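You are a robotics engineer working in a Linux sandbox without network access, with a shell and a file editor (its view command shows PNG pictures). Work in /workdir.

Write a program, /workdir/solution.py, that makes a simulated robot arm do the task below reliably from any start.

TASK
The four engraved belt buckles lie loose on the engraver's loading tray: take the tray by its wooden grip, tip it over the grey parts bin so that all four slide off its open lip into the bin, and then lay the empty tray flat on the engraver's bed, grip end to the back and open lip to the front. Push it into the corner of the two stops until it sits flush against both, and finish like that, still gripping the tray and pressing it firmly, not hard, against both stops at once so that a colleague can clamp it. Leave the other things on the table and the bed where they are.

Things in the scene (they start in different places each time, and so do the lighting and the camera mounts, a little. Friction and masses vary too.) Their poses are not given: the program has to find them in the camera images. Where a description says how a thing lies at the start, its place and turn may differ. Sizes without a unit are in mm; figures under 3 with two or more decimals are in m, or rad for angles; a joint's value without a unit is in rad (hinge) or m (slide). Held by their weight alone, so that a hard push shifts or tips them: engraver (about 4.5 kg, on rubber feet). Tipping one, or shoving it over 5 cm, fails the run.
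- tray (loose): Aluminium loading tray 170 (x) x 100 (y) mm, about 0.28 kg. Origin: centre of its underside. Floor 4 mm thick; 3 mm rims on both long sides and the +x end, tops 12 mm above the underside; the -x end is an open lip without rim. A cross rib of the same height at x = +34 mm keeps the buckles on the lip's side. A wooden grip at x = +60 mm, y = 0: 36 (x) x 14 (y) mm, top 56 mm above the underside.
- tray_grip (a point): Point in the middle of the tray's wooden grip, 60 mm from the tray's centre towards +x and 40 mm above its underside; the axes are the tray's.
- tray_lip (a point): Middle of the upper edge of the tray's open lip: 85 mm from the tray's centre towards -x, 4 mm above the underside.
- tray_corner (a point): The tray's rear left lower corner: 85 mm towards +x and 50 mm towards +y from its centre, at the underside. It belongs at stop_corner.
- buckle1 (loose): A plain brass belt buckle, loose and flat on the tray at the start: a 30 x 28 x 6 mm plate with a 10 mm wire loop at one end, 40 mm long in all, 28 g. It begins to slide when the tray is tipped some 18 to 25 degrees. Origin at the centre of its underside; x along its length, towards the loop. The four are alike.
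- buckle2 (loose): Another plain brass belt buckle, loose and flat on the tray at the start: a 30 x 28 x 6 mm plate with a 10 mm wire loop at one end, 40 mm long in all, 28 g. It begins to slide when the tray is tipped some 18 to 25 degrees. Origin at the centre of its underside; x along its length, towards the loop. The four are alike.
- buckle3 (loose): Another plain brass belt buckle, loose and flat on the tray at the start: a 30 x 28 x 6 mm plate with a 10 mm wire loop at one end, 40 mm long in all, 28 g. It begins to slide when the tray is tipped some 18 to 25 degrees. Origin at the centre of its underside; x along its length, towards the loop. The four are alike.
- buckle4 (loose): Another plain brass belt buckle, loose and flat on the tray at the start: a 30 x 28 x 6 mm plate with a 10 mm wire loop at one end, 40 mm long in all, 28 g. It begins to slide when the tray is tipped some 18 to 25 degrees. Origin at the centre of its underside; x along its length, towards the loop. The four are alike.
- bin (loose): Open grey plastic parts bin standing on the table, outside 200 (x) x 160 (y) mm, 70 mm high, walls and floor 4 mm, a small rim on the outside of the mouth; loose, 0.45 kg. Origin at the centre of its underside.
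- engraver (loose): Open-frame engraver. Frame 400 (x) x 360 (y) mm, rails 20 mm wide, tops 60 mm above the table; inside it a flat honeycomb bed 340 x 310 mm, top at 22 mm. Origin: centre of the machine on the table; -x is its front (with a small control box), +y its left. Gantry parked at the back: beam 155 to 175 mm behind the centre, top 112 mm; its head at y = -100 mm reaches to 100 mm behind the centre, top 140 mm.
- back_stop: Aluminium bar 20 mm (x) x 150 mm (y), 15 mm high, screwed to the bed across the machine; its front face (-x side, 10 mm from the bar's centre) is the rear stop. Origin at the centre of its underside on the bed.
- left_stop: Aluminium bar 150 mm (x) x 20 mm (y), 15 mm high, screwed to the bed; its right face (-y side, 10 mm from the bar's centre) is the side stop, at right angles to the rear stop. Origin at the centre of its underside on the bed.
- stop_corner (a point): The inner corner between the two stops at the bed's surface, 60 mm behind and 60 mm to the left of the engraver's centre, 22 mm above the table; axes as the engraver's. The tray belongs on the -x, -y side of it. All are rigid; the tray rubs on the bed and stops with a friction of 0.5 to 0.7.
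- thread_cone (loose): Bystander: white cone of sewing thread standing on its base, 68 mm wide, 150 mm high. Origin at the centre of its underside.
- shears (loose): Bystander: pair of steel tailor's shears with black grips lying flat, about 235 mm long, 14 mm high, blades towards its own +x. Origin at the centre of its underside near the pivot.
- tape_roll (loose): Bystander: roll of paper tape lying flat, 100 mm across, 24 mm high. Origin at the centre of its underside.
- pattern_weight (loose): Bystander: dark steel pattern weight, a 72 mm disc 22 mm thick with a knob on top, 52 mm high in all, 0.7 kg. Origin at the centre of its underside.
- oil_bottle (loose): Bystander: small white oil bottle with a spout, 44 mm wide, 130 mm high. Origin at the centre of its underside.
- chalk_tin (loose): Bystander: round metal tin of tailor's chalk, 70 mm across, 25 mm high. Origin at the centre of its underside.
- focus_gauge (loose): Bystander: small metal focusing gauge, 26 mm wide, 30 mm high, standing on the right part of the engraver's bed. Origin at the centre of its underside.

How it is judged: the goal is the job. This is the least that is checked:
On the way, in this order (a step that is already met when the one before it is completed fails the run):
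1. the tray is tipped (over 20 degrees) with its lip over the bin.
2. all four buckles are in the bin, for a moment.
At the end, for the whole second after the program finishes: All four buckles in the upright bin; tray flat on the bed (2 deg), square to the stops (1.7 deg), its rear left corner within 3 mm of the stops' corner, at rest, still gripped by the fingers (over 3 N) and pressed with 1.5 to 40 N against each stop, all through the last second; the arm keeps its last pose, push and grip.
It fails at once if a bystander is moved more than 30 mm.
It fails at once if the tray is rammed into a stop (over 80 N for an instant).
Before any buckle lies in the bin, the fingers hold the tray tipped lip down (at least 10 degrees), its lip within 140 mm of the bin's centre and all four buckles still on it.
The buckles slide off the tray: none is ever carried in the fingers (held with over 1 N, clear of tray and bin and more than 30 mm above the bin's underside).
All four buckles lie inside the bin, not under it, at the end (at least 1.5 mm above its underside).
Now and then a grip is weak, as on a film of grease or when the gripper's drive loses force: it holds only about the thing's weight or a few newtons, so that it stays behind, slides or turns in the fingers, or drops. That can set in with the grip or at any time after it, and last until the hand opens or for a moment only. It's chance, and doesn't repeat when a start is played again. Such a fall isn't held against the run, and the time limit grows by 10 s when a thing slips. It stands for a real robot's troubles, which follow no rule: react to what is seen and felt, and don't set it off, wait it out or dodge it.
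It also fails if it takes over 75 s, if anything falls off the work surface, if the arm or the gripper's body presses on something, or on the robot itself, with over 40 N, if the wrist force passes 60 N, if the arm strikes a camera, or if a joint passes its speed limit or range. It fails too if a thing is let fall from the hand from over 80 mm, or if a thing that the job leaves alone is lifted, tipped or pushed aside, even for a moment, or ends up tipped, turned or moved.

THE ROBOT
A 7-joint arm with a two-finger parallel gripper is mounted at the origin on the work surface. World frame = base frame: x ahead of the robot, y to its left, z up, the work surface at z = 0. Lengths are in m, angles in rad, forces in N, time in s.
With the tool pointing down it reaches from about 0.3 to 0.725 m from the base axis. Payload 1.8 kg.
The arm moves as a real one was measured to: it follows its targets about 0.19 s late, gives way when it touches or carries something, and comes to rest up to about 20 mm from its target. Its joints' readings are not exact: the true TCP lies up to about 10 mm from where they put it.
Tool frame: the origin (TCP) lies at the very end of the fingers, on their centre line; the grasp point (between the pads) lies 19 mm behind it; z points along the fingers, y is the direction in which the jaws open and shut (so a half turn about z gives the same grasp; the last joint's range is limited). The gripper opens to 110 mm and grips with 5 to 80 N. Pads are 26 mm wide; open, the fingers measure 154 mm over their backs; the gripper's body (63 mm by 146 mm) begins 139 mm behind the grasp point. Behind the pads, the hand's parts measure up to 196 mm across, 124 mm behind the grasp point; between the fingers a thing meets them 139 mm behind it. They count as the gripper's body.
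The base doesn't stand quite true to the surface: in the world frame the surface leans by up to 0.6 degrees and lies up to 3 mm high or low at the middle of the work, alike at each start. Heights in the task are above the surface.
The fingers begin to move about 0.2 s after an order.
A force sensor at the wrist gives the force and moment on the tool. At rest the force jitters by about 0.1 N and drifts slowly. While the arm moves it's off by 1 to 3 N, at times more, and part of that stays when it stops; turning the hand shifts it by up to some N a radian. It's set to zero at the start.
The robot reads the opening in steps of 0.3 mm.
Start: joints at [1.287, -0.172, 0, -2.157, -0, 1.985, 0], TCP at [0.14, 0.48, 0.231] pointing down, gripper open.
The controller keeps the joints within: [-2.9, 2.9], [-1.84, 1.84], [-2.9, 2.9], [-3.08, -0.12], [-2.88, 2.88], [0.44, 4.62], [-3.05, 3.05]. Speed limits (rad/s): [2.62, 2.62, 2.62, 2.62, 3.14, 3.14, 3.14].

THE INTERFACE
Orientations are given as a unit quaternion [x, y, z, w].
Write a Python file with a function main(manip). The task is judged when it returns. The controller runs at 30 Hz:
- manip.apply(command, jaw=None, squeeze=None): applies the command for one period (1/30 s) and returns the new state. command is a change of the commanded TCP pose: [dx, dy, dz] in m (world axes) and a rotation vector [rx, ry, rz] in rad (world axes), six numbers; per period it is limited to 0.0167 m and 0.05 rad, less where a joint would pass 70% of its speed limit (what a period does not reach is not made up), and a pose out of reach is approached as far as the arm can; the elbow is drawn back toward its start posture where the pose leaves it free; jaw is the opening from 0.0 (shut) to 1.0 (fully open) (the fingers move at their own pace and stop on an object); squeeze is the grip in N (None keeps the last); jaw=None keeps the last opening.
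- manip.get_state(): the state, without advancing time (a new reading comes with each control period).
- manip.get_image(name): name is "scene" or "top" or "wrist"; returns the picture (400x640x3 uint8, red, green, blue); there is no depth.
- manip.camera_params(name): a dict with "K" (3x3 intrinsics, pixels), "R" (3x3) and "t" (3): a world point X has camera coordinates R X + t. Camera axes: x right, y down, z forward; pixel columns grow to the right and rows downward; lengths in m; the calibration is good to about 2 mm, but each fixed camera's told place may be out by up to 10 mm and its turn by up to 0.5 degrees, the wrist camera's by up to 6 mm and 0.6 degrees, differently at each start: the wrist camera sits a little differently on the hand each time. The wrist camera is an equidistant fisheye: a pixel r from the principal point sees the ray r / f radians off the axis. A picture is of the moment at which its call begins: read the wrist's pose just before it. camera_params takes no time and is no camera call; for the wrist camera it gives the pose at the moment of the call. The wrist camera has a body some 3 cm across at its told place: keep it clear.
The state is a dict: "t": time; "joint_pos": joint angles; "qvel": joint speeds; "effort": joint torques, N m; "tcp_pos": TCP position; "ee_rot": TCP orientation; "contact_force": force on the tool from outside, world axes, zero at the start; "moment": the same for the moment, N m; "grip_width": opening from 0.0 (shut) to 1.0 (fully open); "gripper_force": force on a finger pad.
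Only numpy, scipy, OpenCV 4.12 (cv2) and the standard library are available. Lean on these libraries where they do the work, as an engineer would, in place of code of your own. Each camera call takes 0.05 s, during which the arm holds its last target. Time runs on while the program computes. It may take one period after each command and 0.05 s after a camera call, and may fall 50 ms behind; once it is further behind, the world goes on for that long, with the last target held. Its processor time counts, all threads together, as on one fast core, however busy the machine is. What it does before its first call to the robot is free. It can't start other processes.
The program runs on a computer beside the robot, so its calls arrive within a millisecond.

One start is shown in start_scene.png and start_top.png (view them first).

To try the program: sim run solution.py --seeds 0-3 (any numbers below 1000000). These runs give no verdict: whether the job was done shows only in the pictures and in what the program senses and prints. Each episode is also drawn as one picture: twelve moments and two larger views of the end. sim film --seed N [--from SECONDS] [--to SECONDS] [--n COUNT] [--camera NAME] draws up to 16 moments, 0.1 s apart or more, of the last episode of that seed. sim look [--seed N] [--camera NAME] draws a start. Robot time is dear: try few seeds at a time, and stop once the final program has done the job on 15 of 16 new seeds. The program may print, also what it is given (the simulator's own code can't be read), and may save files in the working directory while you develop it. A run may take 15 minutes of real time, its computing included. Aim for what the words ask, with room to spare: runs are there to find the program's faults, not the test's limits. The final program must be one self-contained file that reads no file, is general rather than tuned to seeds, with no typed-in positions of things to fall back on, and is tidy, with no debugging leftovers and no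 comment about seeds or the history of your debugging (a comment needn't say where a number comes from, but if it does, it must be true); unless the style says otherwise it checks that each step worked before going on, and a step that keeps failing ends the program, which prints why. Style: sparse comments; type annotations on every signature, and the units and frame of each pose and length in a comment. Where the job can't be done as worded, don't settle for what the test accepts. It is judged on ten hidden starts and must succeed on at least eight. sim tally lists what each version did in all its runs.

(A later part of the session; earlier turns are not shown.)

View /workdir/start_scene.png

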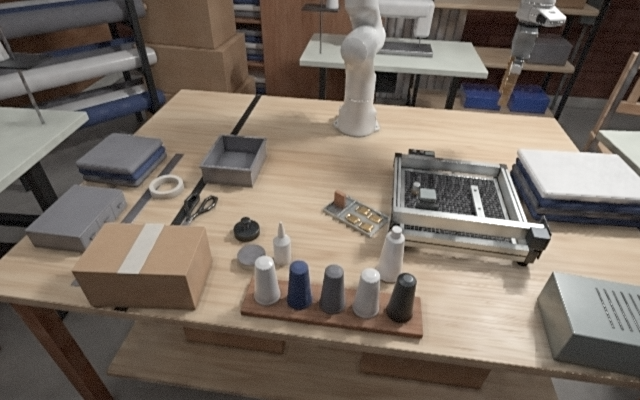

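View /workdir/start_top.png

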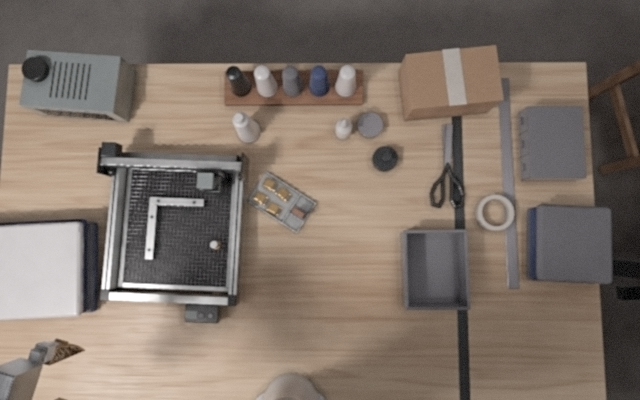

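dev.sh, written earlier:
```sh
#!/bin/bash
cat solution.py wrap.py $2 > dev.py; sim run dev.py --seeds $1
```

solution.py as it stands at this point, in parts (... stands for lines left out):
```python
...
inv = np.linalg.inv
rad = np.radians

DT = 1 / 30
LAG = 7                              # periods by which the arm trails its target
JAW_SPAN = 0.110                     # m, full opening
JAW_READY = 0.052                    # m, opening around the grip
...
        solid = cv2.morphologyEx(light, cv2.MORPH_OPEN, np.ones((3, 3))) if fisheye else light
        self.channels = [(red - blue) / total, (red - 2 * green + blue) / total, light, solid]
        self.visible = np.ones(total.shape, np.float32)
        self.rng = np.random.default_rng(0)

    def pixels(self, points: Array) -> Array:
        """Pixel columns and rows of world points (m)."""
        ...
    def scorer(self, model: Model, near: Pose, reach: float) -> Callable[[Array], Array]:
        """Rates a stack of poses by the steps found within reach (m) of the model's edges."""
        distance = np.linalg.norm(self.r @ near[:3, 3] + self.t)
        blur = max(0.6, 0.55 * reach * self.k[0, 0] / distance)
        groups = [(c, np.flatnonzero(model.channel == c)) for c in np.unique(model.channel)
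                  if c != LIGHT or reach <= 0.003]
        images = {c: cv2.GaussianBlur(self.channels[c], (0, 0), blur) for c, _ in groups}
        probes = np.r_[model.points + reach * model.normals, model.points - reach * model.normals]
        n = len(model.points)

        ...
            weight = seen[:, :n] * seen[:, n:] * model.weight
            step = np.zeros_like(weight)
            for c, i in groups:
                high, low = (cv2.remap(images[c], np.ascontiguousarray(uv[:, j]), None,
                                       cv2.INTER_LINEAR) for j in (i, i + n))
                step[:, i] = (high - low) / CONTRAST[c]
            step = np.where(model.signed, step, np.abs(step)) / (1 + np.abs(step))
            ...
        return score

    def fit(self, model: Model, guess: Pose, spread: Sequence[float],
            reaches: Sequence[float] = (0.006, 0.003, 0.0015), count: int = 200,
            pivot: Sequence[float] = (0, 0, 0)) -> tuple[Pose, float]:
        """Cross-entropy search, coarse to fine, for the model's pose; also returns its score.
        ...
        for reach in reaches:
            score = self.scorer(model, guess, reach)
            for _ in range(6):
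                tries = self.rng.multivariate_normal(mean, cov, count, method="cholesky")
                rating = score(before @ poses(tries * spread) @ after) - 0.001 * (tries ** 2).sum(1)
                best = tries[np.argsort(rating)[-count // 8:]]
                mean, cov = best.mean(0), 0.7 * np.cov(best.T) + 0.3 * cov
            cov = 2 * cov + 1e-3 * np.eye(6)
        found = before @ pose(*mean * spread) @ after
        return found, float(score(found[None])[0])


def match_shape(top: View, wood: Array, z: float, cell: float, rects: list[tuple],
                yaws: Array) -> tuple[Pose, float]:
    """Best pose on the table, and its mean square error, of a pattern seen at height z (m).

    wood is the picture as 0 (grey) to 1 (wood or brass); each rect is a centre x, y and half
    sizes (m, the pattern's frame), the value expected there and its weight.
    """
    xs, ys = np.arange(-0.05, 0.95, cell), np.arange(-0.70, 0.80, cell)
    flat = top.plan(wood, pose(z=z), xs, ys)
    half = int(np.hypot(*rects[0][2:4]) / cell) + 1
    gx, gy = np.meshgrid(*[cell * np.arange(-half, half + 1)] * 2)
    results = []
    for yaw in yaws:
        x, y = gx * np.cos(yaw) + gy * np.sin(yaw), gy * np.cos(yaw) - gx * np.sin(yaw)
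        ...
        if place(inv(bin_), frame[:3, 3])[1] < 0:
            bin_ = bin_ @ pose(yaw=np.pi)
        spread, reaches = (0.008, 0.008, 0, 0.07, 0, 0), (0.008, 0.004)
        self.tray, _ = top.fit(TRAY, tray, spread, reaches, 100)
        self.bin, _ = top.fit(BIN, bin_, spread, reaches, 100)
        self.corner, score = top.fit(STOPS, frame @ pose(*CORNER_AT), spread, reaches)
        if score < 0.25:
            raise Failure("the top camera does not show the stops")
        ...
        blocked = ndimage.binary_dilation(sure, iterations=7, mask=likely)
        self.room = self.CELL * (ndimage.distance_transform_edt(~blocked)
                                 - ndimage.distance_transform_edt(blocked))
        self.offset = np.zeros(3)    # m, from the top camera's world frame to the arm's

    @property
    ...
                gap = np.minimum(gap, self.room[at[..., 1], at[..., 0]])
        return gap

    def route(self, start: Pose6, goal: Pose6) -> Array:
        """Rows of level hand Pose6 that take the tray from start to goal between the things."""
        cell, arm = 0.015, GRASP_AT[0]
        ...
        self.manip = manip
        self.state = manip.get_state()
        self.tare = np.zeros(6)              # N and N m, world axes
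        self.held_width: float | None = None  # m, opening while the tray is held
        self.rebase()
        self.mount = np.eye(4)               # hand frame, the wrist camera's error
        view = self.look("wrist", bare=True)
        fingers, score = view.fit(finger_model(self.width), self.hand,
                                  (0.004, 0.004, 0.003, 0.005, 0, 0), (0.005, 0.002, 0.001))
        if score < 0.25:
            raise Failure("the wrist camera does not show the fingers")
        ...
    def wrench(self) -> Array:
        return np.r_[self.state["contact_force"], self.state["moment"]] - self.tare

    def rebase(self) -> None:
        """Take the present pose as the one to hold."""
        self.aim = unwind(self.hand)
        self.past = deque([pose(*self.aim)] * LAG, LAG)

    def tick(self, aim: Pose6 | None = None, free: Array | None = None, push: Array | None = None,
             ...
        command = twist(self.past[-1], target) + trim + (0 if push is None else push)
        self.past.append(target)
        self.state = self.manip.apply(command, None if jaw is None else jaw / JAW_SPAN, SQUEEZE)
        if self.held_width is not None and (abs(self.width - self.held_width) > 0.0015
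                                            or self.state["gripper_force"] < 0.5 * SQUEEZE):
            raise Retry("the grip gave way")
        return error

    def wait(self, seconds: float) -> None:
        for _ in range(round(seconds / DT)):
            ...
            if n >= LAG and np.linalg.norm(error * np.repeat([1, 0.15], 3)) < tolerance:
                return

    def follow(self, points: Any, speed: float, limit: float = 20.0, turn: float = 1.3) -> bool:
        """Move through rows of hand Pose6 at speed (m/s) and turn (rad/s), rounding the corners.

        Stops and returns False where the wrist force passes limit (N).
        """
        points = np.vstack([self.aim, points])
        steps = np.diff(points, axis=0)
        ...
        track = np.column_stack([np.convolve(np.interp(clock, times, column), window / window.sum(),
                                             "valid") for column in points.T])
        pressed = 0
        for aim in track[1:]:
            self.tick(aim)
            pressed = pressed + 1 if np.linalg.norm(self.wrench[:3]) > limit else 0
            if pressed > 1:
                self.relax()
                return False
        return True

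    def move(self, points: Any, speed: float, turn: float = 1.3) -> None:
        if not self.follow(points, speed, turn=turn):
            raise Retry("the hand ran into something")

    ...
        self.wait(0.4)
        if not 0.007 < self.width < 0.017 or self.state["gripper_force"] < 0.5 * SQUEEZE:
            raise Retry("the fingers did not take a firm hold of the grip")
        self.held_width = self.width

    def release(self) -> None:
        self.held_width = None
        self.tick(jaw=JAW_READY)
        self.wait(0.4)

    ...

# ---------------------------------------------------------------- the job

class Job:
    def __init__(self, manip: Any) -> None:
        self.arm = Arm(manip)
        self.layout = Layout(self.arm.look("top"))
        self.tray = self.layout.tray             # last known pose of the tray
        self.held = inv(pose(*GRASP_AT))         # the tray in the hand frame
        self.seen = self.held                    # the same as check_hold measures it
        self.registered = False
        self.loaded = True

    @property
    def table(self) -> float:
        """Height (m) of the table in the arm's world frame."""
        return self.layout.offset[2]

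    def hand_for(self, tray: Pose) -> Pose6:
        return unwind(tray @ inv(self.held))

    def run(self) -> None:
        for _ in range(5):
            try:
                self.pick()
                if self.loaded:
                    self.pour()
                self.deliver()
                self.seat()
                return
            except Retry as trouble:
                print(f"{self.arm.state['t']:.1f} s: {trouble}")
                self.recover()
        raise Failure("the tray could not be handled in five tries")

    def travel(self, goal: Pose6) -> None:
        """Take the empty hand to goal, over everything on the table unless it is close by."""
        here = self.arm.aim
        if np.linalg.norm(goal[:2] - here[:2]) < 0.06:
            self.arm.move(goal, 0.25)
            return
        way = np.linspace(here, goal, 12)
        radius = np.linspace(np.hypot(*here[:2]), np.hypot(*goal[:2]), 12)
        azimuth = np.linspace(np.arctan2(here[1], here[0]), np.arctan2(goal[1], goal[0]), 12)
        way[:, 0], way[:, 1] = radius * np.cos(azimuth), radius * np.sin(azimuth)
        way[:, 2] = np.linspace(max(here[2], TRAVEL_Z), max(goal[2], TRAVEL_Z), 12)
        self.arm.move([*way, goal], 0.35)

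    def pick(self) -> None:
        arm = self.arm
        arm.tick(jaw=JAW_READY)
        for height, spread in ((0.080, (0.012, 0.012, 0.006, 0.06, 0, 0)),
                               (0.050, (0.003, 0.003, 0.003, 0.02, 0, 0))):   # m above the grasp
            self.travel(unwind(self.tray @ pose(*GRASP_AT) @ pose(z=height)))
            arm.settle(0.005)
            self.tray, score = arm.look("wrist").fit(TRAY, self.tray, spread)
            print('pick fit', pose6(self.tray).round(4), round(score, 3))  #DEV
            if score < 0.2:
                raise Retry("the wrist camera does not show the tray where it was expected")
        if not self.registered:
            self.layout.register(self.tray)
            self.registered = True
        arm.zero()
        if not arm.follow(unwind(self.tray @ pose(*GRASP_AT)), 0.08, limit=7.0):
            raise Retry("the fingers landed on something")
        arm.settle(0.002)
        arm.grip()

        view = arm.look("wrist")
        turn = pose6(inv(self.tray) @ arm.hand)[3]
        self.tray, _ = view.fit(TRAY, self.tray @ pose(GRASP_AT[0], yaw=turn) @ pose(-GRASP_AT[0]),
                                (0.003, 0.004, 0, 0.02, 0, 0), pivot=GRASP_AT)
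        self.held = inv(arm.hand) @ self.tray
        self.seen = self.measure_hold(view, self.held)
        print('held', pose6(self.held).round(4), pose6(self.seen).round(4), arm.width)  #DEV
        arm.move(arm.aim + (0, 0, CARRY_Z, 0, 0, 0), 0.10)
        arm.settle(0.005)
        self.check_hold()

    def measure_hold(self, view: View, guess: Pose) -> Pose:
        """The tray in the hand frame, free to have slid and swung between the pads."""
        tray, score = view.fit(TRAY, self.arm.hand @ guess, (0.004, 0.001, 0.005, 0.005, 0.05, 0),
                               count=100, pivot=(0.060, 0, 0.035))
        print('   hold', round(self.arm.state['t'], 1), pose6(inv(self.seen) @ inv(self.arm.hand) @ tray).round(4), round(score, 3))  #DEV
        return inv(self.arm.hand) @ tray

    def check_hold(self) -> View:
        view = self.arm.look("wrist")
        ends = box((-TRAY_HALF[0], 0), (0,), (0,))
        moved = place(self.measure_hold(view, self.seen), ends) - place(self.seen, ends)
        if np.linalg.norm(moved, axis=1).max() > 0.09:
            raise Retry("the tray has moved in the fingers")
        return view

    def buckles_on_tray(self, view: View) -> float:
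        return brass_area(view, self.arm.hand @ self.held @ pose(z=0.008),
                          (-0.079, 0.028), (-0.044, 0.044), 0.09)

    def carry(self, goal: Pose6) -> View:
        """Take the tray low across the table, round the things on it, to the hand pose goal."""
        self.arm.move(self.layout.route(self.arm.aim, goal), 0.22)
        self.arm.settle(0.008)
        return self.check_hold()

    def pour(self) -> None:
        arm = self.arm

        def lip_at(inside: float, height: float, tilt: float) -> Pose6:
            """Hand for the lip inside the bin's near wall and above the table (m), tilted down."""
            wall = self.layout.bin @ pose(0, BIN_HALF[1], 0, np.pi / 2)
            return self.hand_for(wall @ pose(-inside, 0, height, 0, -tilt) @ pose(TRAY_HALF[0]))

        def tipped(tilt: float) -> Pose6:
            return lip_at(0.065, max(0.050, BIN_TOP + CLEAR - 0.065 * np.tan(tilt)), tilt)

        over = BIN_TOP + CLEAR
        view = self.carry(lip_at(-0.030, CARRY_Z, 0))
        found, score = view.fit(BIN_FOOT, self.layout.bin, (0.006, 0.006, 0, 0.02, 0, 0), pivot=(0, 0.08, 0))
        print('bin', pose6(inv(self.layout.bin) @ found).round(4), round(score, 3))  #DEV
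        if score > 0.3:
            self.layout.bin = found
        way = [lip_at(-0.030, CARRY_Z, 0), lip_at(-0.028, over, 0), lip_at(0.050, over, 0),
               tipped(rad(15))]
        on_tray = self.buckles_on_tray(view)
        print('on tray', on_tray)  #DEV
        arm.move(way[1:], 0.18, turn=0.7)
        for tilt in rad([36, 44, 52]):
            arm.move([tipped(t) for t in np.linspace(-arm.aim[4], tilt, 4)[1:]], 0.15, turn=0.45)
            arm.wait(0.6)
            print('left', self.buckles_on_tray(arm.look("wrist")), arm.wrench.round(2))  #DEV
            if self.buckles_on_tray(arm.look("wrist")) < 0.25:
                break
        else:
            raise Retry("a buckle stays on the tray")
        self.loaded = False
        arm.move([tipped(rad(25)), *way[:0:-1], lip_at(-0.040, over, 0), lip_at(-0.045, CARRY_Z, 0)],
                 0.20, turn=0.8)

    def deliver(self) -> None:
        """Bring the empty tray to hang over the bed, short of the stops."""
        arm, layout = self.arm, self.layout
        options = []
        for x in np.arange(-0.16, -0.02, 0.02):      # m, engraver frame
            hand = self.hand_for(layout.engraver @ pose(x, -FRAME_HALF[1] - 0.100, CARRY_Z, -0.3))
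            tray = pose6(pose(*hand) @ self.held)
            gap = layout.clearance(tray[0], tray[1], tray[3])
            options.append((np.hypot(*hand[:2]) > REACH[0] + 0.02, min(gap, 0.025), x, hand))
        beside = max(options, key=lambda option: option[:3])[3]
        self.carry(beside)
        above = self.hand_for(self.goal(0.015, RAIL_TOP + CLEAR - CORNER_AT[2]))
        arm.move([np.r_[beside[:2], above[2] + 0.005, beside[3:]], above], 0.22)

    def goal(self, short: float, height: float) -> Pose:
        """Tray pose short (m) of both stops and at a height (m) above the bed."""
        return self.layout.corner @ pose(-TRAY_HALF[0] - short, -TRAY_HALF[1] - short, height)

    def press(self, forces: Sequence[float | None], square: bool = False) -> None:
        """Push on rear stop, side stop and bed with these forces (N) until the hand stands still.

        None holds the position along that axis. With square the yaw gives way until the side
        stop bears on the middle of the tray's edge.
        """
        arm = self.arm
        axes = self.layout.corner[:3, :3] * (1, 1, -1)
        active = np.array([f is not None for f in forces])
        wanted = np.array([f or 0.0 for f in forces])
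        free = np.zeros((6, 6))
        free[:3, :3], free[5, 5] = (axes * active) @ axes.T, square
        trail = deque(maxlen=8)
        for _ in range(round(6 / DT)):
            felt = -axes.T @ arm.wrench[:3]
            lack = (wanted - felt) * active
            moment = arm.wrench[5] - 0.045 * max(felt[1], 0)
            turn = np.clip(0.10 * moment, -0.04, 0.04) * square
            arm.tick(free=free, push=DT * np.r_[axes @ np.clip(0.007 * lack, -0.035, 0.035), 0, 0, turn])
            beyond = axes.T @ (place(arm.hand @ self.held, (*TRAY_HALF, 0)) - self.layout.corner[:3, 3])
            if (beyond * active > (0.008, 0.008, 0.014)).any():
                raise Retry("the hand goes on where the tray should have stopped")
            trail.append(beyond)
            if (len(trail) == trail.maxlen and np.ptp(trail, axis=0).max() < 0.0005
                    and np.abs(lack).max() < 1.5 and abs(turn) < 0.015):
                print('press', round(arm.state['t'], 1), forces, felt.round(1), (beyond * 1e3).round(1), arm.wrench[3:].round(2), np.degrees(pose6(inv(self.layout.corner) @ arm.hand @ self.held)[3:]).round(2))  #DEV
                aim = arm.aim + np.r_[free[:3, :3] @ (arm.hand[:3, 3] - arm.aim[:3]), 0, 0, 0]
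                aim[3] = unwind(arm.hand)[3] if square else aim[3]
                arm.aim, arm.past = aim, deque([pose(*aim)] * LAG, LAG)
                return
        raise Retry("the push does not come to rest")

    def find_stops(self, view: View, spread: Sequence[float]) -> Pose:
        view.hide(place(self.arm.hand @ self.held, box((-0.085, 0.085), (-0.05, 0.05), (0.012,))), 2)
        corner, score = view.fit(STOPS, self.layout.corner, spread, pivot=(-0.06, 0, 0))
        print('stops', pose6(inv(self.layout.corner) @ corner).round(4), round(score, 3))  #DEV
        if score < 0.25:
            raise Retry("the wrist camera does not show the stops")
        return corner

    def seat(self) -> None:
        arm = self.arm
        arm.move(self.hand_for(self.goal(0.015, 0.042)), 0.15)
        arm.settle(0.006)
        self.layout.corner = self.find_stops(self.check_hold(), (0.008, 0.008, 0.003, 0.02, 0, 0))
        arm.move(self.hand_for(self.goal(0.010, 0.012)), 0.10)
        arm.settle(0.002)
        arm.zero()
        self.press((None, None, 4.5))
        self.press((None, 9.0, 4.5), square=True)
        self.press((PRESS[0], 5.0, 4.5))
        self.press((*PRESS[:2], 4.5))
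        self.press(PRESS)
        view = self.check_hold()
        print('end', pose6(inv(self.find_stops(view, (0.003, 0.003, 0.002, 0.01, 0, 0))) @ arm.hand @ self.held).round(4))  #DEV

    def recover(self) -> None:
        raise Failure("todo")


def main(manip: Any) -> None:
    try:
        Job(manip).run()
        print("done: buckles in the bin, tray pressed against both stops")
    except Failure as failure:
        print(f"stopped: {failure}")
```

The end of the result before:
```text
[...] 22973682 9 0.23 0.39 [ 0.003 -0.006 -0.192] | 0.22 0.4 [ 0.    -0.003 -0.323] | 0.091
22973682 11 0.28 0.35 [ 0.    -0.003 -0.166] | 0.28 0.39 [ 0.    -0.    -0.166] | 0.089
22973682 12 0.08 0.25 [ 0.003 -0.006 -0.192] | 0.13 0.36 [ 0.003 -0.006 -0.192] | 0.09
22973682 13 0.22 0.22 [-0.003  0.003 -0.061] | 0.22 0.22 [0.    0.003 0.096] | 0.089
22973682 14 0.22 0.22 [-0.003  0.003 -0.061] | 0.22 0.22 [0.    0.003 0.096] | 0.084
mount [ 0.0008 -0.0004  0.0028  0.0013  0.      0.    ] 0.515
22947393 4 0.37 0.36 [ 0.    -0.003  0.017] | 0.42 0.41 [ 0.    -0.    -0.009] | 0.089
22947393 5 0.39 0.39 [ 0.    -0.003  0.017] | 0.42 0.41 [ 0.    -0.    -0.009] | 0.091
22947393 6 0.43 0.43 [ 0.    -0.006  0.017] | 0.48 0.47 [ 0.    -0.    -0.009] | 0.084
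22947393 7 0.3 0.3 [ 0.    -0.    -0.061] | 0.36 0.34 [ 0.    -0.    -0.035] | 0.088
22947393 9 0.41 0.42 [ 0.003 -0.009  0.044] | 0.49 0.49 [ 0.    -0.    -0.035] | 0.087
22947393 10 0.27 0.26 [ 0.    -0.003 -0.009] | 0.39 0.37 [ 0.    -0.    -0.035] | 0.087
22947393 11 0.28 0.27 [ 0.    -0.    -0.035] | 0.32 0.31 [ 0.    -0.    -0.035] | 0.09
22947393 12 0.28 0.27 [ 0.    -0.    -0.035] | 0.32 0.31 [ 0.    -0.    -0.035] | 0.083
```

```bash
cd /workdir; python3 - <<'E'
s=open('solution.py').read()
def rep(a,b,n=1):
    global s
    assert s.count(a)>=1,a
    s=s.replace(a,b)
rep('''        self.rng = np.random.default_rng(0)
''','''        self.blurred: dict[tuple[int, float], Array] = {}
''')
rep("self.rng.multi","RNG.multi")
rep('''DT = 1 / 30
''','''RNG = np.random.default_rng(0)

DT = 1 / 30
''')
rep('''        blur = max(0.6, 0.55 * reach * self.k[0, 0] / distance)
''','''        blur = round(max(0.6, 0.55 * reach * float(self.k[0, 0]) / distance), 1)
''')
rep('''        images = {c: cv2.GaussianBlur(self.channels[c], (0, 0), blur) for c, _ in groups}
''','''        for c, _ in groups:
            if (c, blur) not in self.blurred:
                self.blurred[c, blur] = cv2.GaussianBlur(self.channels[c], (0, 0), blur)
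''')
rep('''cv2.remap(images[c], np.ascontiguousarray(uv[:, j]), None,
                                       cv2.INTER_LINEAR)''','''cv2.remap(self.blurred[c, blur], np.ascontiguousarray(uv[:, j]), None,
                                       cv2.INTER_LINEAR)''')
rep('''reaches: Sequence[float] = (0.006, 0.003, 0.0015), count: int = 200,''','''reaches: Sequence[float] = (0.003, 0.0015), count: int = 120,''')
rep('''        return found, float(score(found[None])[0])
''','''        return found, float(score(found[None])[0])

    def search(self, model: Model, candidates: Array, reach: float, keep: int,
               spread: Sequence[float]) -> tuple[Pose, float]:
        """Fit from the best few, well apart, of a stack of poses; the best result and its score."""
        score = self.scorer(model, candidates[0], reach)
        rating = np.concatenate([score(c) for c in np.array_split(candidates, len(candidates) // 300 + 1)])
        marks = candidates[:, :3] @ np.c_[box((-0.08, 0.08), (-0.05, 0.05), (0,)), np.ones(4)].T
        results = []
        for _ in range(keep):
            best = rating.argmax()
            rating[np.abs(marks - marks[best]).max((1, 2)) < 1.5 * reach] = -1
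            results.append(self.fit(model, candidates[best], spread, sorted({reach, 0.003, 0.0015})[::-1]))
        return max(results, key=lambda result: result[1])
''')
rep("top.fit(TRAY, tray, spread, reaches, 100)","top.fit(TRAY, tray, spread, reaches)")
rep("top.fit(BIN, bin_, spread, reaches, 100)","top.fit(BIN, bin_, spread, reaches)")
rep("frame @ pose(*CORNER_AT), spread, reaches)","frame @ pose(*CORNER_AT), spread, reaches, 200)")
rep("(0.005, 0.002, 0.001))","(0.005, 0.002, 0.001), 200)")
rep('''        self.offset = np.zeros(3) ''','''        self.warm = warm
        self.offset = np.zeros(3) ''')
rep('''        self.held_width: float | None = None  # m, opening while the tray is held
''','''        self.holding = False
        self.held_width: float | None = None  # m, opening that the grip is watched for keeping
''')
rep('''        if self.held_width is not None and (abs(self.width - self.held_width) > 0.0015
                                            or self.state["gripper_force"] < 0.5 * SQUEEZE):
            raise Retry("the grip gave way")
        return error
''','''        if self.holding and self.width < 0.002:
            self.holding = False
            raise Retry("the tray has dropped from the fingers")
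        if self.held_width is not None and self.loosened(self.held_width):
            raise Retry("the grip has given way")
        return error

    def loosened(self, width: float) -> bool:
        """Whether the grip differs from a firm one at this opening (m)."""
        return abs(self.width - width) > 0.0015 or self.state["gripper_force"] < 0.5 * SQUEEZE
''')
rep('''    def follow(self, points: Any, speed: float, limit: float = 20.0, turn: float = 1.3) -> bool:''','''    def follow(self, points: Any, speed: float, turn: float = 1.3, limit: float = 18.0,
               glance: Callable[[], Any] | None = None) -> bool:''')
rep('''        Stops and returns False where the wrist force passes limit (N).
''','''        Stops and returns False where the wrist force passes limit (N). glance is called in passing
        at the first point.
''')
rep('''        for aim in track[1:]:
            self.tick(aim)
''','''        for n, aim in enumerate(track[1:]):
            self.tick(aim)
            if glance and n == int(times[1] / DT) + len(window) // 2:
                glance()
''')
rep('''    def move(self, points: Any, speed: float, turn: float = 1.3) -> None:
        if not self.follow(points, speed, turn=turn):''','''    def move(self, points: Any, speed: float, turn: float = 1.3,
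             glance: Callable[[], Any] | None = None) -> None:
        if not self.follow(points, speed, turn, glance=glance):''')
rep('''        self.held_width = self.width

    def release(self) -> None:
        self.held_width = None
''','''        self.holding, self.held_width = True, self.width

    def release(self) -> None:
        self.holding, self.held_width = False, None
''')
a=s.index("class Job:");b=s.index("def main(")
s=s[:a]+'''class Job:
    # Ways the tray can slide (m) and swing (rad) between the pads, as rows of Pose6 about PAD.
    PAD = pose(0.060, 0, 0.035)                  # tray frame
    SLIPS = np.array([(x, 0, z, 0, pitch, 0) for x in (-0.004, 0, 0.004)
                      for z in (0, -0.004, -0.008, -0.013, -0.019, -0.026)
                      for pitch in rad([*range(-60, -20, 4), *range(-20, 9, 2)])])

    def __init__(self, manip: Any) -> None:
        self.arm = Arm(manip)
        self.layout = Layout(self.arm.look("top"))
        self.tray = self.layout.tray             # where the tray was last known to lie
        self.flat = True                         # whether it lies flat there
        self.held = inv(pose(*GRASP_AT))         # the gripped tray in the hand frame
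        self.registered = False

    def run(self) -> None:
        trouble: Retry | None = None
        for _ in range(6):
            try:
                if trouble:
                    self.recover()
                self.attempt()
                return
            except Retry as error:
                trouble = error
                print(f"{self.arm.state['t']:.1f} s: {trouble}")
                if self.arm.state["t"] > LAST_RETRY:
                    raise Failure(f"{trouble}, and there is no time for another try") from None
        raise Failure(f"{trouble}, after six tries")

    def attempt(self) -> None:
        view = self.pick()
        if not self.flat:
            self.salvage()
            view = self.pick()
        if self.buckles_on_tray(view) > 0.25:
            self.pour()
        if not self.in_engraver(self.carried):
            self.deliver()
        self.seat()

    @property
    def carried(self) -> Pose:
        return self.arm.hand @ self.held

    def hand_for(self, tray: Pose) -> Pose6:
        return unwind(tray @ inv(self.held))

    def in_engraver(self, tray: Pose) -> bool:
        return bool((np.abs(place(inv(self.layout.engraver), tray[:3, 3])[:2]) < FRAME_HALF).all())

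    def laid_flat(self, tray: Pose) -> Pose:
        """The tray's pose when flat on the bed or table under it, its grip above the same spot."""
        x, y, _, yaw, _, _ = pose6(tray @ self.PAD)
        z = self.layout.corner[2, 3] if self.in_engraver(tray) else self.layout.offset[2]
        return pose(x, y, z, yaw) @ pose(-self.PAD[0, 3])

    def goal(self, short: float, height: float) -> Pose:
        """Tray pose short (m) of both stops and at a height (m) above the bed."""
        return self.layout.corner @ pose(-TRAY_HALF[0] - short, -TRAY_HALF[1] - short, height)

    # -- taking and holding the tray

    def travel(self, goal: Pose6) -> None:
        """Take the empty hand to goal, over everything on the table unless it is close by."""
        here = self.arm.aim
        if np.linalg.norm(goal[:2] - here[:2]) < 0.04:
            self.arm.move(goal, 0.20)
            return
        way = np.linspace(here, goal, 12)
        radius = np.linspace(np.hypot(*here[:2]), np.hypot(*goal[:2]), 12)
        azimuth = np.linspace(np.arctan2(here[1], here[0]), np.arctan2(goal[1], goal[0]), 12)
        way[:, 0], way[:, 1] = radius * np.cos(azimuth), radius * np.sin(azimuth)
        way[:, 2] = np.linspace(max(here[2], TRAVEL_Z), max(goal[2], TRAVEL_Z), 12)
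        self.arm.move([*way, goal], 0.30)

    def pick(self) -> View:
        """Take the tray by its grip and lift it a little; returns a picture of it in the hand."""
        arm, grasp = self.arm, pose(*GRASP_AT)
        arm.tick(jaw=JAW_READY)
        self.travel(unwind(self.tray @ grasp @ pose(z=0.080)))
        arm.settle(0.006)
        tilt = 0 if self.flat else 0.05
        guesses = self.tray @ poses(RNG.normal(0, (0.012, 0.012, 0.004, 0.04, tilt, tilt), (2000, 6)))
        self.tray, score = arm.look("wrist").search(TRAY, guesses, 0.004, 3,
                                                    (0.003, 0.003, 0.004, 0.02, tilt, tilt))
        print('pick fit', pose6(self.tray).round(4), round(score, 3))  #DEV
        if score < 0.22:
            raise Retry("the wrist camera does not show the tray where it was expected")
        if not self.registered:
            self.layout.register(self.tray)
            self.registered = True
        arm.zero()
        arm.move(unwind(self.tray @ grasp @ pose(z=0.050)), 0.10)
        if not arm.follow(unwind(self.tray @ grasp), 0.07, limit=7.0):
            raise Retry("the fingers have landed on something")
        arm.settle(0.003)
        arm.grip()

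        # Closing turns the tray into line with the jaws.
        off = pose6(inv(self.tray @ grasp) @ arm.hand)
        guess = self.tray @ grasp @ pose(0, off[1], 0, off[3]) @ inv(grasp)
        self.tray, score = arm.look("wrist").fit(TRAY, guess, (0.003, 0.002, 0.001, 0.015, 0, 0),
                                             pivot=GRASP_AT)
        self.held = inv(arm.hand) @ self.tray
        print('held', pose6(self.held).round(4), arm.width, round(score, 3))  #DEV
        arm.move(arm.aim + (0, 0, CARRY_Z, 0, 0, 0), 0.10)
        arm.settle(0.006)
        return self.check_hold()

    def slipped(self, view: View) -> Pose | None:
        """The tray in the hand frame if the picture shows that it has slipped, else None."""
        moves = self.PAD @ poses(self.SLIPS) @ inv(self.PAD)
        rating = view.scorer(TRAY, self.carried, 0.002)(self.carried @ moves)
        kept = (np.abs(self.SLIPS[:, 4] + rad(1)) < rad(3.5)) & (self.SLIPS[:, 2] > -0.005)
        print('   hold', round(self.arm.state['t'], 1), rating[kept].max().round(2), rating[~kept].max().round(2), self.SLIPS[rating.argmax()][[0, 2, 4]].round(3))  #DEV
        if rating.max() < rating[kept].max() + 0.04:
            return None
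        return self.held @ moves[rating.argmax()]

    def check_hold(self) -> View:
        view = self.arm.look("wrist")
        if self.slipped(view) is not None:
            raise Retry("the tray has slipped in the fingers")
        return view

    def buckles_on_tray(self, view: View) -> float:
        return brass_area(view, self.carried @ pose(z=0.008), (-0.076, 0.028), (-0.041, 0.041), 0.09)

    def carry(self, goal: Pose6) -> View:
        """Take the tray low across the table, round the things on it, to the hand pose goal."""
        self.arm.move(self.layout.route(self.arm.aim, goal), 0.22)
        self.arm.settle(0.008)
        return self.check_hold()

    # -- over the bin

    def lip_at(self, inside: float, height: float, tilt: float) -> Pose6:
        """Hand for the lip inside the bin's near wall and above the table (m), tilted down."""
        wall = self.layout.bin @ pose(0, BIN_HALF[1], 0, np.pi / 2)
        return self.hand_for(wall @ pose(-inside, 0, height, 0, -tilt) @ pose(TRAY_HALF[0]))

    def over_rim(self, inside: float, tilt: float) -> Pose6:
        """The same with the tray's underside just clear of the rim."""
        return self.lip_at(inside, max(0.050, BIN_TOP + CLEAR - inside * np.tan(tilt)), tilt)

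    def pour(self) -> None:
        arm = self.arm
        view = self.carry(self.lip_at(-0.035, CARRY_Z, 0))
        found, score = view.fit(BIN_FOOT, self.layout.bin, (0.006, 0.008, 0, 0, 0, 0), (0.006, 0.002))
        print('bin', pose6(inv(self.layout.bin) @ found).round(4), round(score, 3))  #DEV
        if score > 0.25:
            self.layout.bin = found

        # The lip crosses the wall raised, so that the tray's weight stays near the table. There is
        # nowhere to put the tray down over the bin: a slip there is dealt with once back outside.
        width, nose_up = arm.held_width, -rad(16)

        def commit() -> None:
            self.check_hold()
            arm.held_width = None

        arm.move([self.lip_at(-0.030, BIN_TOP + CLEAR, nose_up), self.over_rim(0.030, nose_up),
                  self.over_rim(0.060, 0), self.over_rim(0.060, rad(15))], 0.18, 0.7, commit)
        slip = False
        for tilt in rad([36, 44, 52]):
            now = -pose6(self.carried)[4]
            arm.move([self.over_rim(0.060, t) for t in np.linspace(now, tilt, 4)[1:]], 0.15, 0.45)
            arm.wait(0.6)
            view = arm.look("wrist")
            if (moved := self.slipped(view)) is not None:
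                self.held, slip = moved, True
            left = self.buckles_on_tray(view)
            print('left', left)  #DEV
            if left < 0.25:
                break
        else:
            raise Failure("a buckle stays on the tray however far it is tipped")
        arm.move([self.over_rim(0.060, rad(25)), self.over_rim(0.055, 0), self.over_rim(0.030, -0.1),
                  self.lip_at(-0.045, BIN_TOP + CLEAR, -0.1), self.lip_at(-0.050, CARRY_Z, 0)], 0.20, 0.8)
        if slip or arm.loosened(width):
            raise Retry("the tray has slipped over the bin")
        arm.held_width = width
        self.check_hold()

    def check_buckles(self) -> None:
        """Make sure from above that brass lies in the bin and none on the table round it."""
        view, layout = self.arm.look("top"), self.layout
        unshift = pose(*-layout.offset)
        view.hide(place(unshift @ self.arm.hand, box((-0.05, 0.05), (-0.08, 0.08), (-0.02, 0.15))), 4)
        view.channels[WARM][layout.warm > 0.12] = 0
        frame = unshift @ layout.bin
        inside = brass_area(view, frame, (-0.105, 0.105), (-0.090, 0.085), 0.08)
        near = brass_area(view, frame, (-0.22, 0.22), (0.095, 0.33), 0.15)
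        print('buckles', inside, near)  #DEV
        if inside < 0.8 or near > 0.5:
            raise Failure("not all the buckles have landed in the bin")

    # -- on the engraver

    def deliver(self) -> None:
        """Bring the empty tray to hang over the bed, short of the stops."""
        arm, engraver = self.arm, self.layout.engraver
        # It crosses the side rail with its lip over the front rail, which would catch it in a slip.
        beside = self.hand_for(engraver @ pose(-0.130, -FRAME_HALF[1] - 0.100, CARRY_Z, -0.3))
        self.carry(beside)
        self.check_buckles()
        above = self.goal(0.015, RAIL_TOP + CLEAR - CORNER_AT[2])
        lane = self.hand_for(above @ pose(-0.080))
        width = arm.held_width

        def commit() -> None:
            self.check_hold()
            arm.held_width = None

        arm.move([np.r_[beside[:2], lane[2] + 0.005, beside[3:]], lane, self.hand_for(above)],
                 0.24, glance=commit)
        arm.held_width = width

    def find_stops(self, view: View, spread: Sequence[float], reaches: Sequence[float]) -> None:
        view.hide(place(self.carried, box((-0.085, 0.085), (-0.050, 0.050), (0.012,))), 1)
        corner, score = view.fit(STOPS, self.layout.corner, spread, reaches, 200, (-0.06, 0, 0))
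        print('stops', pose6(inv(self.layout.corner) @ corner).round(4), round(score, 3))  #DEV
        if score < 0.25:
            raise Retry("the wrist camera does not show the stops")
        self.layout.corner = corner

    def press(self, forces: Sequence[float | None], square: bool = False) -> None:
        """Push on rear stop, side stop and bed with these forces (N) until the hand stands still.

        None holds the position along that axis. With square the yaw gives way until the side
        stop bears on the middle of the tray's edge.
        """
        arm, corner = self.arm, self.layout.corner
        axes = corner[:3, :3] * (1, 1, -1)
        active = np.array([f is not None for f in forces])
        wanted = np.array([f or 0.0 for f in forces])
        free = np.zeros((6, 6))
        free[:3, :3], free[5, 5] = (axes * active) @ axes.T, square
        trail: deque[Array] = deque(maxlen=8)
        for _ in range(round(6 / DT)):
            felt = -axes.T @ arm.wrench[:3]
            lack = (wanted - felt) * active
            turn = np.clip(0.10 * (arm.wrench[5] - 0.045 * max(felt[1], 0)), -0.04, 0.04) * square
            arm.tick(free=free, push=DT * np.r_[axes @ np.clip(0.007 * lack, -0.035, 0.035), 0, 0, turn])
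            beyond = axes.T @ (place(self.carried, (*TRAY_HALF, 0)) - corner[:3, 3])
            if (beyond * active > (0.007, 0.008, 0.012)).any():
                raise Retry("the hand goes on where the tray should have stopped")
            trail.append(beyond)
            if (len(trail) == trail.maxlen and np.ptp(trail, axis=0).max() < 0.0005
                    and np.abs(lack).max() < 1.5 and abs(turn) < 0.015):
                print('press', round(arm.state['t'], 1), forces, felt.round(1), (beyond * 1e3).round(1), arm.wrench[3:].round(2), np.degrees(pose6(inv(self.layout.corner) @ arm.hand @ self.held)[3:]).round(2))  #DEV
                aim = arm.aim + np.r_[free[:3, :3] @ (arm.hand[:3, 3] - arm.aim[:3]), 0, 0, 0]
                aim[3] = unwind(arm.hand)[3] if square else aim[3]
                arm.rebase(aim)
                return
        raise Retry("the push does not come to rest")

    def seat(self) -> None:
        arm = self.arm
        hover = self.hand_for(self.goal(0.015, 0.042))
        arm.move([np.r_[arm.aim[:2], hover[2], arm.aim[3:]], hover], 0.15)
        arm.settle(0.006)
        self.find_stops(self.check_hold(), (0.008, 0.008, 0.003, 0.02, 0, 0), (0.007, 0.003, 0.0015))
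        arm.move(self.hand_for(self.goal(0.010, 0.012)), 0.10)
        arm.settle(0.003)
        arm.zero()
        # Each stop is reached with little load on the other faces, so that friction cannot stall it.
        self.press((None, None, 4.5))
        self.press((None, 9.0, 4.5), square=True)
        self.press((PRESS[0], 5.0, 4.5))
        self.press((*PRESS[:2], 4.5))
        self.press(PRESS)

        view = self.check_hold()
        tray, score = view.fit(TRAY, self.carried, (0.002, 0.002, 0.002, 0.015, 0, 0), (0.0015, 0.001), pivot=GRASP_AT)
        self.find_stops(view, (0.002, 0.002, 0.001, 0.01, 0, 0), (0.003, 0.0015))
        gap = pose6(inv(self.layout.corner) @ tray @ pose(*TRAY_HALF))
        print('end', gap.round(4), round(score, 3))  #DEV
        if np.abs(gap[:2]).max() > 0.004 or abs(gap[3]) > rad(1.6):
            raise Retry("the tray is not flush with the stops")

    # -- after a mishap

    def recover(self) -> None:
        """Lay the tray down if it is still held, or else look for it."""
        arm = self.arm
        if arm.held_width is not None or arm.width < 0.02:
            self.tray = self.carried
        arm.held_width = None
        arm.relax()
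        if arm.holding:
            arm.wait(0.2)
            moved = self.slipped(arm.look("wrist"))
            self.held = self.held if moved is None else moved
            if self.put_down():
                return
        arm.release()
        self.locate()

    def put_down(self) -> bool:
        """Lower the tray where it is and let go; returns whether it got all the way down."""
        arm = self.arm
        self.tray, self.flat = self.laid_flat(self.carried), True
        goal = self.hand_for(self.tray)
        lean = np.clip(goal[4], -0.3, 0.3) - goal[4]
        goal = self.hand_for(self.tray @ self.PAD @ pose(pitch=lean) @ inv(self.PAD))
        landed = arm.follow(goal, 0.10, 0.7, limit=14.0)
        if landed:
            arm.settle(0.004)
            arm.relax()
        arm.release()
        arm.move(arm.aim + (0, 0, 0.03, 0, 0, 0), 0.15)
        return landed

    def locate(self) -> None:
        """Search from above for a tray that has fallen near self.tray, flat or leaning."""
        arm, near = self.arm, self.laid_flat(self.tray)
        above = unwind(near @ pose(GRASP_AT[0] - 0.02, 0, TRAVEL_Z - near[2, 3]))
        clear = unwind(pose(*arm.aim) @ pose(z=0.06))
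        arm.move([clear, above], 0.22, 1.0)
        arm.tick(jaw=JAW_SPAN)
        arm.settle(0.010)
        view = arm.look("wrist")
        floors = self.layout.offset[2], self.layout.corner[2, 3]

        def resting(count: int, pitch: float, roll: float) -> Array:
            """Random poses tilted by up to pitch and roll, the lowest corner on table or bed."""
            rows = np.c_[RNG.normal(0, (0.030, 0.022, 0, 0.15), (count, 4)),
                         RNG.uniform(-1, 1, (count, 2)) * (pitch, roll)]
            stack = near @ poses(rows)
            lowest = np.abs(stack[:, 2, :2]) @ TRAY_HALF
            on_bed = [self.in_engraver(near) and RNG.random() < 0.7 for _ in stack]
            stack[:, 2, 3] = np.where(on_bed, floors[1], floors[0]) + lowest
            return stack

        level, level_score = view.search(TRAY, resting(3000, 0, 0), 0.006, 4, (0.004, 0.004, 0.005, 0.04, 0, 0))
        leaning, score = view.search(TRAY, resting(12000, rad(52), rad(22)), 0.007, 10,
                                     (0.005, 0.005, 0.008, 0.05, 0.10, 0.12))
        print('locate', pose6(level).round(3), round(level_score, 3), pose6(leaning).round(3), round(score, 3))  #DEV
        self.flat = level_score > score - 0.03
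        if max(score, level_score) < 0.22:
            raise Retry("the fallen tray cannot be seen")
        self.tray = level if self.flat else leaning

    def salvage(self) -> None:
        """Lift a tray that was leaning on something clear of it and lay it on a free spot."""
        arm, tray = self.arm, self.carried
        spot = self.goal(0.015, 0) if self.in_engraver(tray) else self.layout.free_spot(tray)
        height = self.layout.offset[2] + BIN_TOP + CLEAR
        lift = pose(z=height - tray[2, 3] + np.abs(tray[2, :2]) @ TRAY_HALF)
        way = [lift @ tray, pose(z=height + 0.01 - spot[2, 3]) @ spot, pose(z=CARRY_Z) @ spot]
        way.insert(1, pose(*tray[:2, 3], height + 0.02, pose6(tray)[3]))
        arm.move([self.hand_for(t) for t in way], 0.18, 0.8)
        if not self.put_down():
            raise Retry("the tray could not be laid flat")


'''+s[b:]
rep('''    def rebase(self) -> None:
        """Take the present pose as the one to hold."""
        self.aim = unwind(self.hand)
''','''    def rebase(self, aim: Pose6 | None = None) -> None:
        """Take aim, or else the present pose, as the one being held, without ordering a move."""
        self.aim = unwind(self.hand) if aim is None else aim
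''')
rep('''    def route(self''','''    def free_spot(self, tray: Pose) -> Pose:
        """The nearest pose on the table, at the tray's yaw, with room round it and within reach."""
        x0, y0, _, yaw, _, _ = pose6(tray)
        x, y = np.meshgrid(self.XS[::2], self.YS[::2])
        radius = np.hypot(x + GRASP_AT[0] * np.cos(yaw), y + GRASP_AT[0] * np.sin(yaw))
        side = np.sign(y0 - self.bin[1, 3]) * (y - self.bin[1, 3])
        cost = (np.hypot(x - x0, y - y0) + 20 * np.maximum(0.03 - self.clearance(x, y, yaw), 0)
                + 20 * np.abs(radius - np.clip(radius, REACH[0] + 0.02, REACH[1] - 0.1))
                + 0.5 * np.hypot(x - self.tray[0, 3], y - self.tray[1, 3]))
        return pose(x.flat[cost.argmin()], y.flat[cost.argmin()], self.offset[2], yaw)

    def route(self'''.replace('''        side = np.sign(y0 - self.bin[1, 3]) * (y - self.bin[1, 3])
''',''))
rep('''PRESS = (''','''LAST_RETRY = 68.0                    # s, no fresh try is begun after this
PRESS = (''')
open('solution.py','w').write(s)
E
./dev.sh 2-5 rel.py
```

```text
seed 2: ran (45.65 s, 1.12 s of it while the program computed)
  peaks (forces smoothed over 0.04 s; joint_speed as a share of its limit): {'wrist_N': 16.74, 'joint_speed': 0.45}
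  printed:
    mount [ 0.0048  0.0012  0.0013 -0.0043  0.      0.    ] 0.467
    pick fit [0.562  0.0021 0.0001 0.2973 0.     0.    ] 0.399
    held [-0.0622  0.0005 -0.0178 -0.0045  0.0009  0.0016] 0.011950678733031675 0.439
       hold 10.4 0.46 0.42 [ 0.    -0.004 -0.035]
       hold 13.1 0.47 0.44 [ 0.    0.   -0.07]
    bin [-0.0052 -0.0053  0.      0.      0.      0.    ] 0.311
       hold 13.9 0.48 0.45 [ 0.    0.   -0.07]
       hold 17.4 0.27 0.35 [ 0.    -0.004 -0.14 ]
    left 0.0
    19.8 s: the tray has slipped over the bin
       hold 20.0 0.44 0.41 [0. 0. 0.]
    pick fit [ 0.3274 -0.1326  0.0003  1.4188  0.      0.    ] 0.447
    held [-0.0596  0.0001 -0.0169 -0.0137  0.0035 -0.0011] 0.011267782805429864 0.457
       hold 28.6 0.44 0.42 [0. 0. 0.]
       hold 33.1 0.45 0.43 [ 0.    -0.004  0.   ]
    buckles 5.571 0.0
       hold 33.7 0.45 0.44 [ 0.    -0.004  0.   ]
       hold 36.6 0.42 0.37 [ 0.    -0.004  0.   ]
    stops [-0.0009  0.0011  0.0005 -0.0172  0.      0.    ] 0.633
    press 39.3 (None, None, 4.5) [1.1 0.7 3.6] [-11.4  -9.9  -3. ] [-0.18  0.39  0.03] [-0.15  0.21  0.18]
    press 40.8 (None, 9.0, 4.5) [1.6 8.4 4.8] [-8.1 -0.6 -3.4] [-2.76  0.72  0.24] [-1.46  0.07 -0.36]
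    press 42.0 (12.0, 5.0, 4.5) [10.5  4.5  5.6] [ 0.6 -1.6 -3.2] [-1.14  3.54  0.27] [-2.17  0.92 -0.67]
    press 42.7 (12.0, 12.0, 4.5) [11.  10.6  5.3] [ 0.5 -1.  -3.4] [-3.03  3.89  0.26] [-1.96  0.99 -0.59]
    press 43.1 (12.0, 12.0, 9.0) [11.2 11.4  7.7] [ 0.4 -0.9 -3.4] [-3.25  3.97  0.23] [-1.82  1.   -0.59]
       hold 43.1 0.32 0.29 [ 0.    -0.004  0.035]
    stops [-0.0003  0.0003 -0.0005 -0.0158  0.      0.    ] 0.439
    end [-0.0007 -0.0008  0.0031  0.0009  0.0177 -0.0101] 0.359
    done: buckles in the bin, tray pressed against both stops
    hold [-12.7 -10.3   4.7] [-3.4   3.72  0.22] 70.03536684495884
    /workdir/log/r23358627.pkl
seed 3: ran (35.87 s, 0.82 s of it while the program computed)
  peaks (forces smoothed over 0.04 s; joint_speed as a share of its limit): {'wrist_N': 16.74, 'joint_speed': 0.44}
  printed:
    mount [ 0.0008 -0.0004  0.0028  0.0013  0.      0.    ] 0.516
    pick fit [ 0.4848 -0.001   0.0027  0.9629  0.      0.    ] 0.398
    held [-0.0621  0.0001 -0.0168 -0.003   0.0027 -0.0011] 0.011609230769230768 0.455
       hold 9.8 0.41 0.39 [0. 0. 0.]
       hold 12.0 0.47 0.45 [0. 0. 0.]
    bin [-0.0026 -0.0031  0.      0.      0.      0.    ] 0.16
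       hold 12.7 0.45 0.44 [0. 0. 0.]
       hold 16.2 0.36 0.33 [ 0.     0.    -0.035]
    left 0.0
       hold 18.4 0.45 0.43 [ 0.     0.    -0.035]
       hold 22.9 0.47 0.46 [ 0.     0.    -0.035]
    buckles 4.706999999999999 0.0
       hold 23.6 0.48 0.47 [ 0.     0.    -0.035]
       hold 26.5 0.39 0.35 [ 0.     0.    -0.035]
    stops [ 0.0005  0.0028  0.0011 -0.0095  0.      0.    ] 0.628
    press 29.4 (None, None, 4.5) [0.8 0.9 3.6] [ -9.9 -11.5   1.9] [-0.22  0.37  0.1 ] [-0.21  0.2  -0.29]
    press 31.2 (None, 9.0, 4.5) [2.4 8.5 4.9] [-10.    0.9   1.6] [-2.86  0.9   0.25] [-0.88  0.13 -0.39]
    press 32.4 (12.0, 5.0, 4.5) [10.6  5.4  5.2] [-1.3  0.2  1.7] [-1.81  3.35  0.46] [-1.36  1.06 -0.39]
    press 33.0 (12.0, 12.0, 4.5) [10.8 10.5  5.1] [-1.3  0.7  1.5] [-3.53  3.33  0.47] [-1.28  1.08 -0.33]
    press 33.4 (12.0, 12.0, 9.0) [10.6 11.5  7.6] [-1.4  0.7  1.7] [-3.69  3.5   0.38] [-1.16  1.04 -0.41]
       hold 33.4 0.31 0.29 [ 0.     0.    -0.035]
    stops [-0.0005  0.0013 -0.0002 -0.0015  0.      0.    ] 0.457
    end [ 0.0001 -0.001  -0.0026 -0.0157  0.0181 -0.007 ] 0.344
    done: buckles in the bin, tray pressed against both stops
    hold [-11.2 -12.    4.8] [-3.81  3.35  0.33] 69.9945405323524
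    /workdir/log/r23327284.pkl
seed 4: ran (38.55 s, 0.83 s of it while the program computed)
  peaks (forces smoothed over 0.04 s; joint_speed as a share of its limit): {'wrist_N': 17.2, 'joint_speed': 0.44}
  printed:
    mount [-0.0005  0.0008 -0.001   0.0002  0.      0.    ] 0.464
    pick fit [ 0.5256 -0.1021 -0.0015  0.0363  0.      0.    ] 0.378
    held [-0.061  -0.0012 -0.0186 -0.0025  0.0034 -0.0011] 0.011609230769230768 0.427
       hold 11.5 0.4 0.36 [0. 0. 0.]
       hold 13.8 0.42 0.41 [0. 0. 0.]
    bin [ 0.0102 -0.0074  0.      0.      0.      0.    ] 0.141
       hold 14.5 0.47 0.44 [0. 0. 0.]
       hold 18.0 0.32 0.31 [ 0.     0.    -0.035]
    left 0.0
       hold 20.2 0.42 0.4 [ 0.     0.    -0.035]
       hold 24.6 0.45 0.43 [ 0.     0.    -0.035]
    buckles 4.867 0.0
       hold 25.2 0.45 0.43 [ 0.     0.    -0.035]
       hold 28.1 0.31 0.25 [ 0.     0.    -0.035]
    stops [-0.002   0.0114  0.0027 -0.0012  0.      0.    ] 0.574
    press 31.5 (None, None, 4.5) [0.4 1.  3.6] [-12.5 -12.8   3.6] [-0.06  0.44  0.12] [ 0.02  0.55 -0.64]
    press 34.0 (None, 9.0, 4.5) [2.6 8.4 4.5] [-10.2   0.4   3.1] [-2.48  1.54  0.23] [-1.    0.19 -0.46]
    press 35.0 (12.0, 5.0, 4.5) [10.5  5.8  5.2] [-0.9 -0.1  3. ] [-1.34  3.62  0.47] [-1.51  0.73 -0.06]
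    press 35.6 (12.0, 12.0, 4.5) [11.7 10.7  5.3] [-1.   0.2  3.1] [-2.86  3.99  0.45] [-1.42  1.01 -0.2 ]
    press 36.0 (12.0, 12.0, 9.0) [11.4 12.1  7.8] [-1.2  0.3  3.2] [-3.11  4.08  0.36] [-1.32  0.98 -0.26]
       hold 36.0 0.23 0.21 [ 0.     0.    -0.035]
    stops [-0.0006  0.0013  0.     -0.0007  0.      0.    ] 0.448
    end [-0.0001 -0.0013 -0.0046 -0.0154  0.0171 -0.0044] 0.334
    done: buckles in the bin, tray pressed against both stops
    hold [-10.9 -10.4   5.2] [-3.17  3.86  0.3 ] 69.99968036689097
    /workdir/log/r23334193.pkl
seed 5: ran (36.51 s, 1.26 s of it while the program computed)
  peaks (forces smoothed over 0.04 s; joint_speed as a share of its limit): {'wrist_N': 18.5, 'joint_speed': 0.48}
  printed:
    mount [-0.0036  0.0015 -0.0007 -0.0017  0.     -0.    ] 0.476
    pick fit [ 0.6245 -0.112   0.0052 -2.7919  0.      0.    ] 0.436
    held [-0.0589 -0.0003 -0.0163 -0.0001  0.0012 -0.0004] 0.011609230769230768 0.475
       hold 10.2 0.44 0.44 [0. 0. 0.]
       hold 13.2 0.44 0.42 [0. 0. 0.]
    bin [-0.0083 -0.0001  0.      0.      0.      0.    ] 0.239
       hold 14.0 0.45 0.43 [0. 0. 0.]
       hold 17.5 0.39 0.39 [ 0.004 -0.008  0.07 ]
    left 0.0
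       hold 19.7 0.43 0.41 [0. 0. 0.]
       hold 24.2 0.42 0.41 [ 0.    -0.004  0.   ]
    buckles 4.276999999999999 0.0
       hold 24.8 0.42 0.4 [ 0.    -0.004  0.   ]
       hold 27.8 0.37 0.35 [ 0.    -0.004  0.   ]
    stops [ 0.0025  0.0095 -0.0008 -0.0173  0.      0.    ] 0.609
    press 30.2 (None, None, 4.5) [0.6 0.7 3.9] [-10.4 -10.   -1.8] [-0.13  0.29  0.03] [-0.08  0.18 -0.03]
    press 31.2 (None, 9.0, 4.5) [1.8 7.6 5.1] [-8.5  1.  -1.8] [-2.43  0.55  0.24] [-0.44 -0.08 -0.41]
    press 32.9 (12.0, 5.0, 4.5) [10.7  4.9  4.9] [-1.6  0.4 -2. ] [-1.53  3.6   0.39] [-0.79  1.4  -0.47]
    press 33.7 (12.0, 12.0, 4.5) [12.7 12.2  6. ] [-1.4  1.1 -2.4] [-3.88  4.64  0.39] [-0.68  1.1  -0.35]
    press 34.0 (12.0, 12.0, 9.0) [12.4 12.   7.7] [-1.5  1.4 -2.5] [-3.93  4.62  0.22] [-0.53  0.23 -0.03]
       hold 34.0 0.34 0.31 [ 0.    -0.004  0.   ]
    stops [-0.0002  0.0017 -0.0001 -0.0007  0.      0.    ] 0.439
    end [-0.0015  0.0001  0.0025 -0.008   0.0041 -0.0006] 0.33
    done: buckles in the bin, tray pressed against both stops
    hold [-12.8 -12.2   5.4] [-3.98  4.32  0.13] 69.99842579719655
    /workdir/log/r23332119.pkl
seed 2 drawn, picture: /workdir/pics/film_21_2.png
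seed 3 drawn, picture: /workdir/pics/film_21_3.png
seed 4 drawn, picture: /workdir/pics/film_21_4.png
seed 5 drawn, picture: /workdir/pics/film_21_5.png
4 run
```

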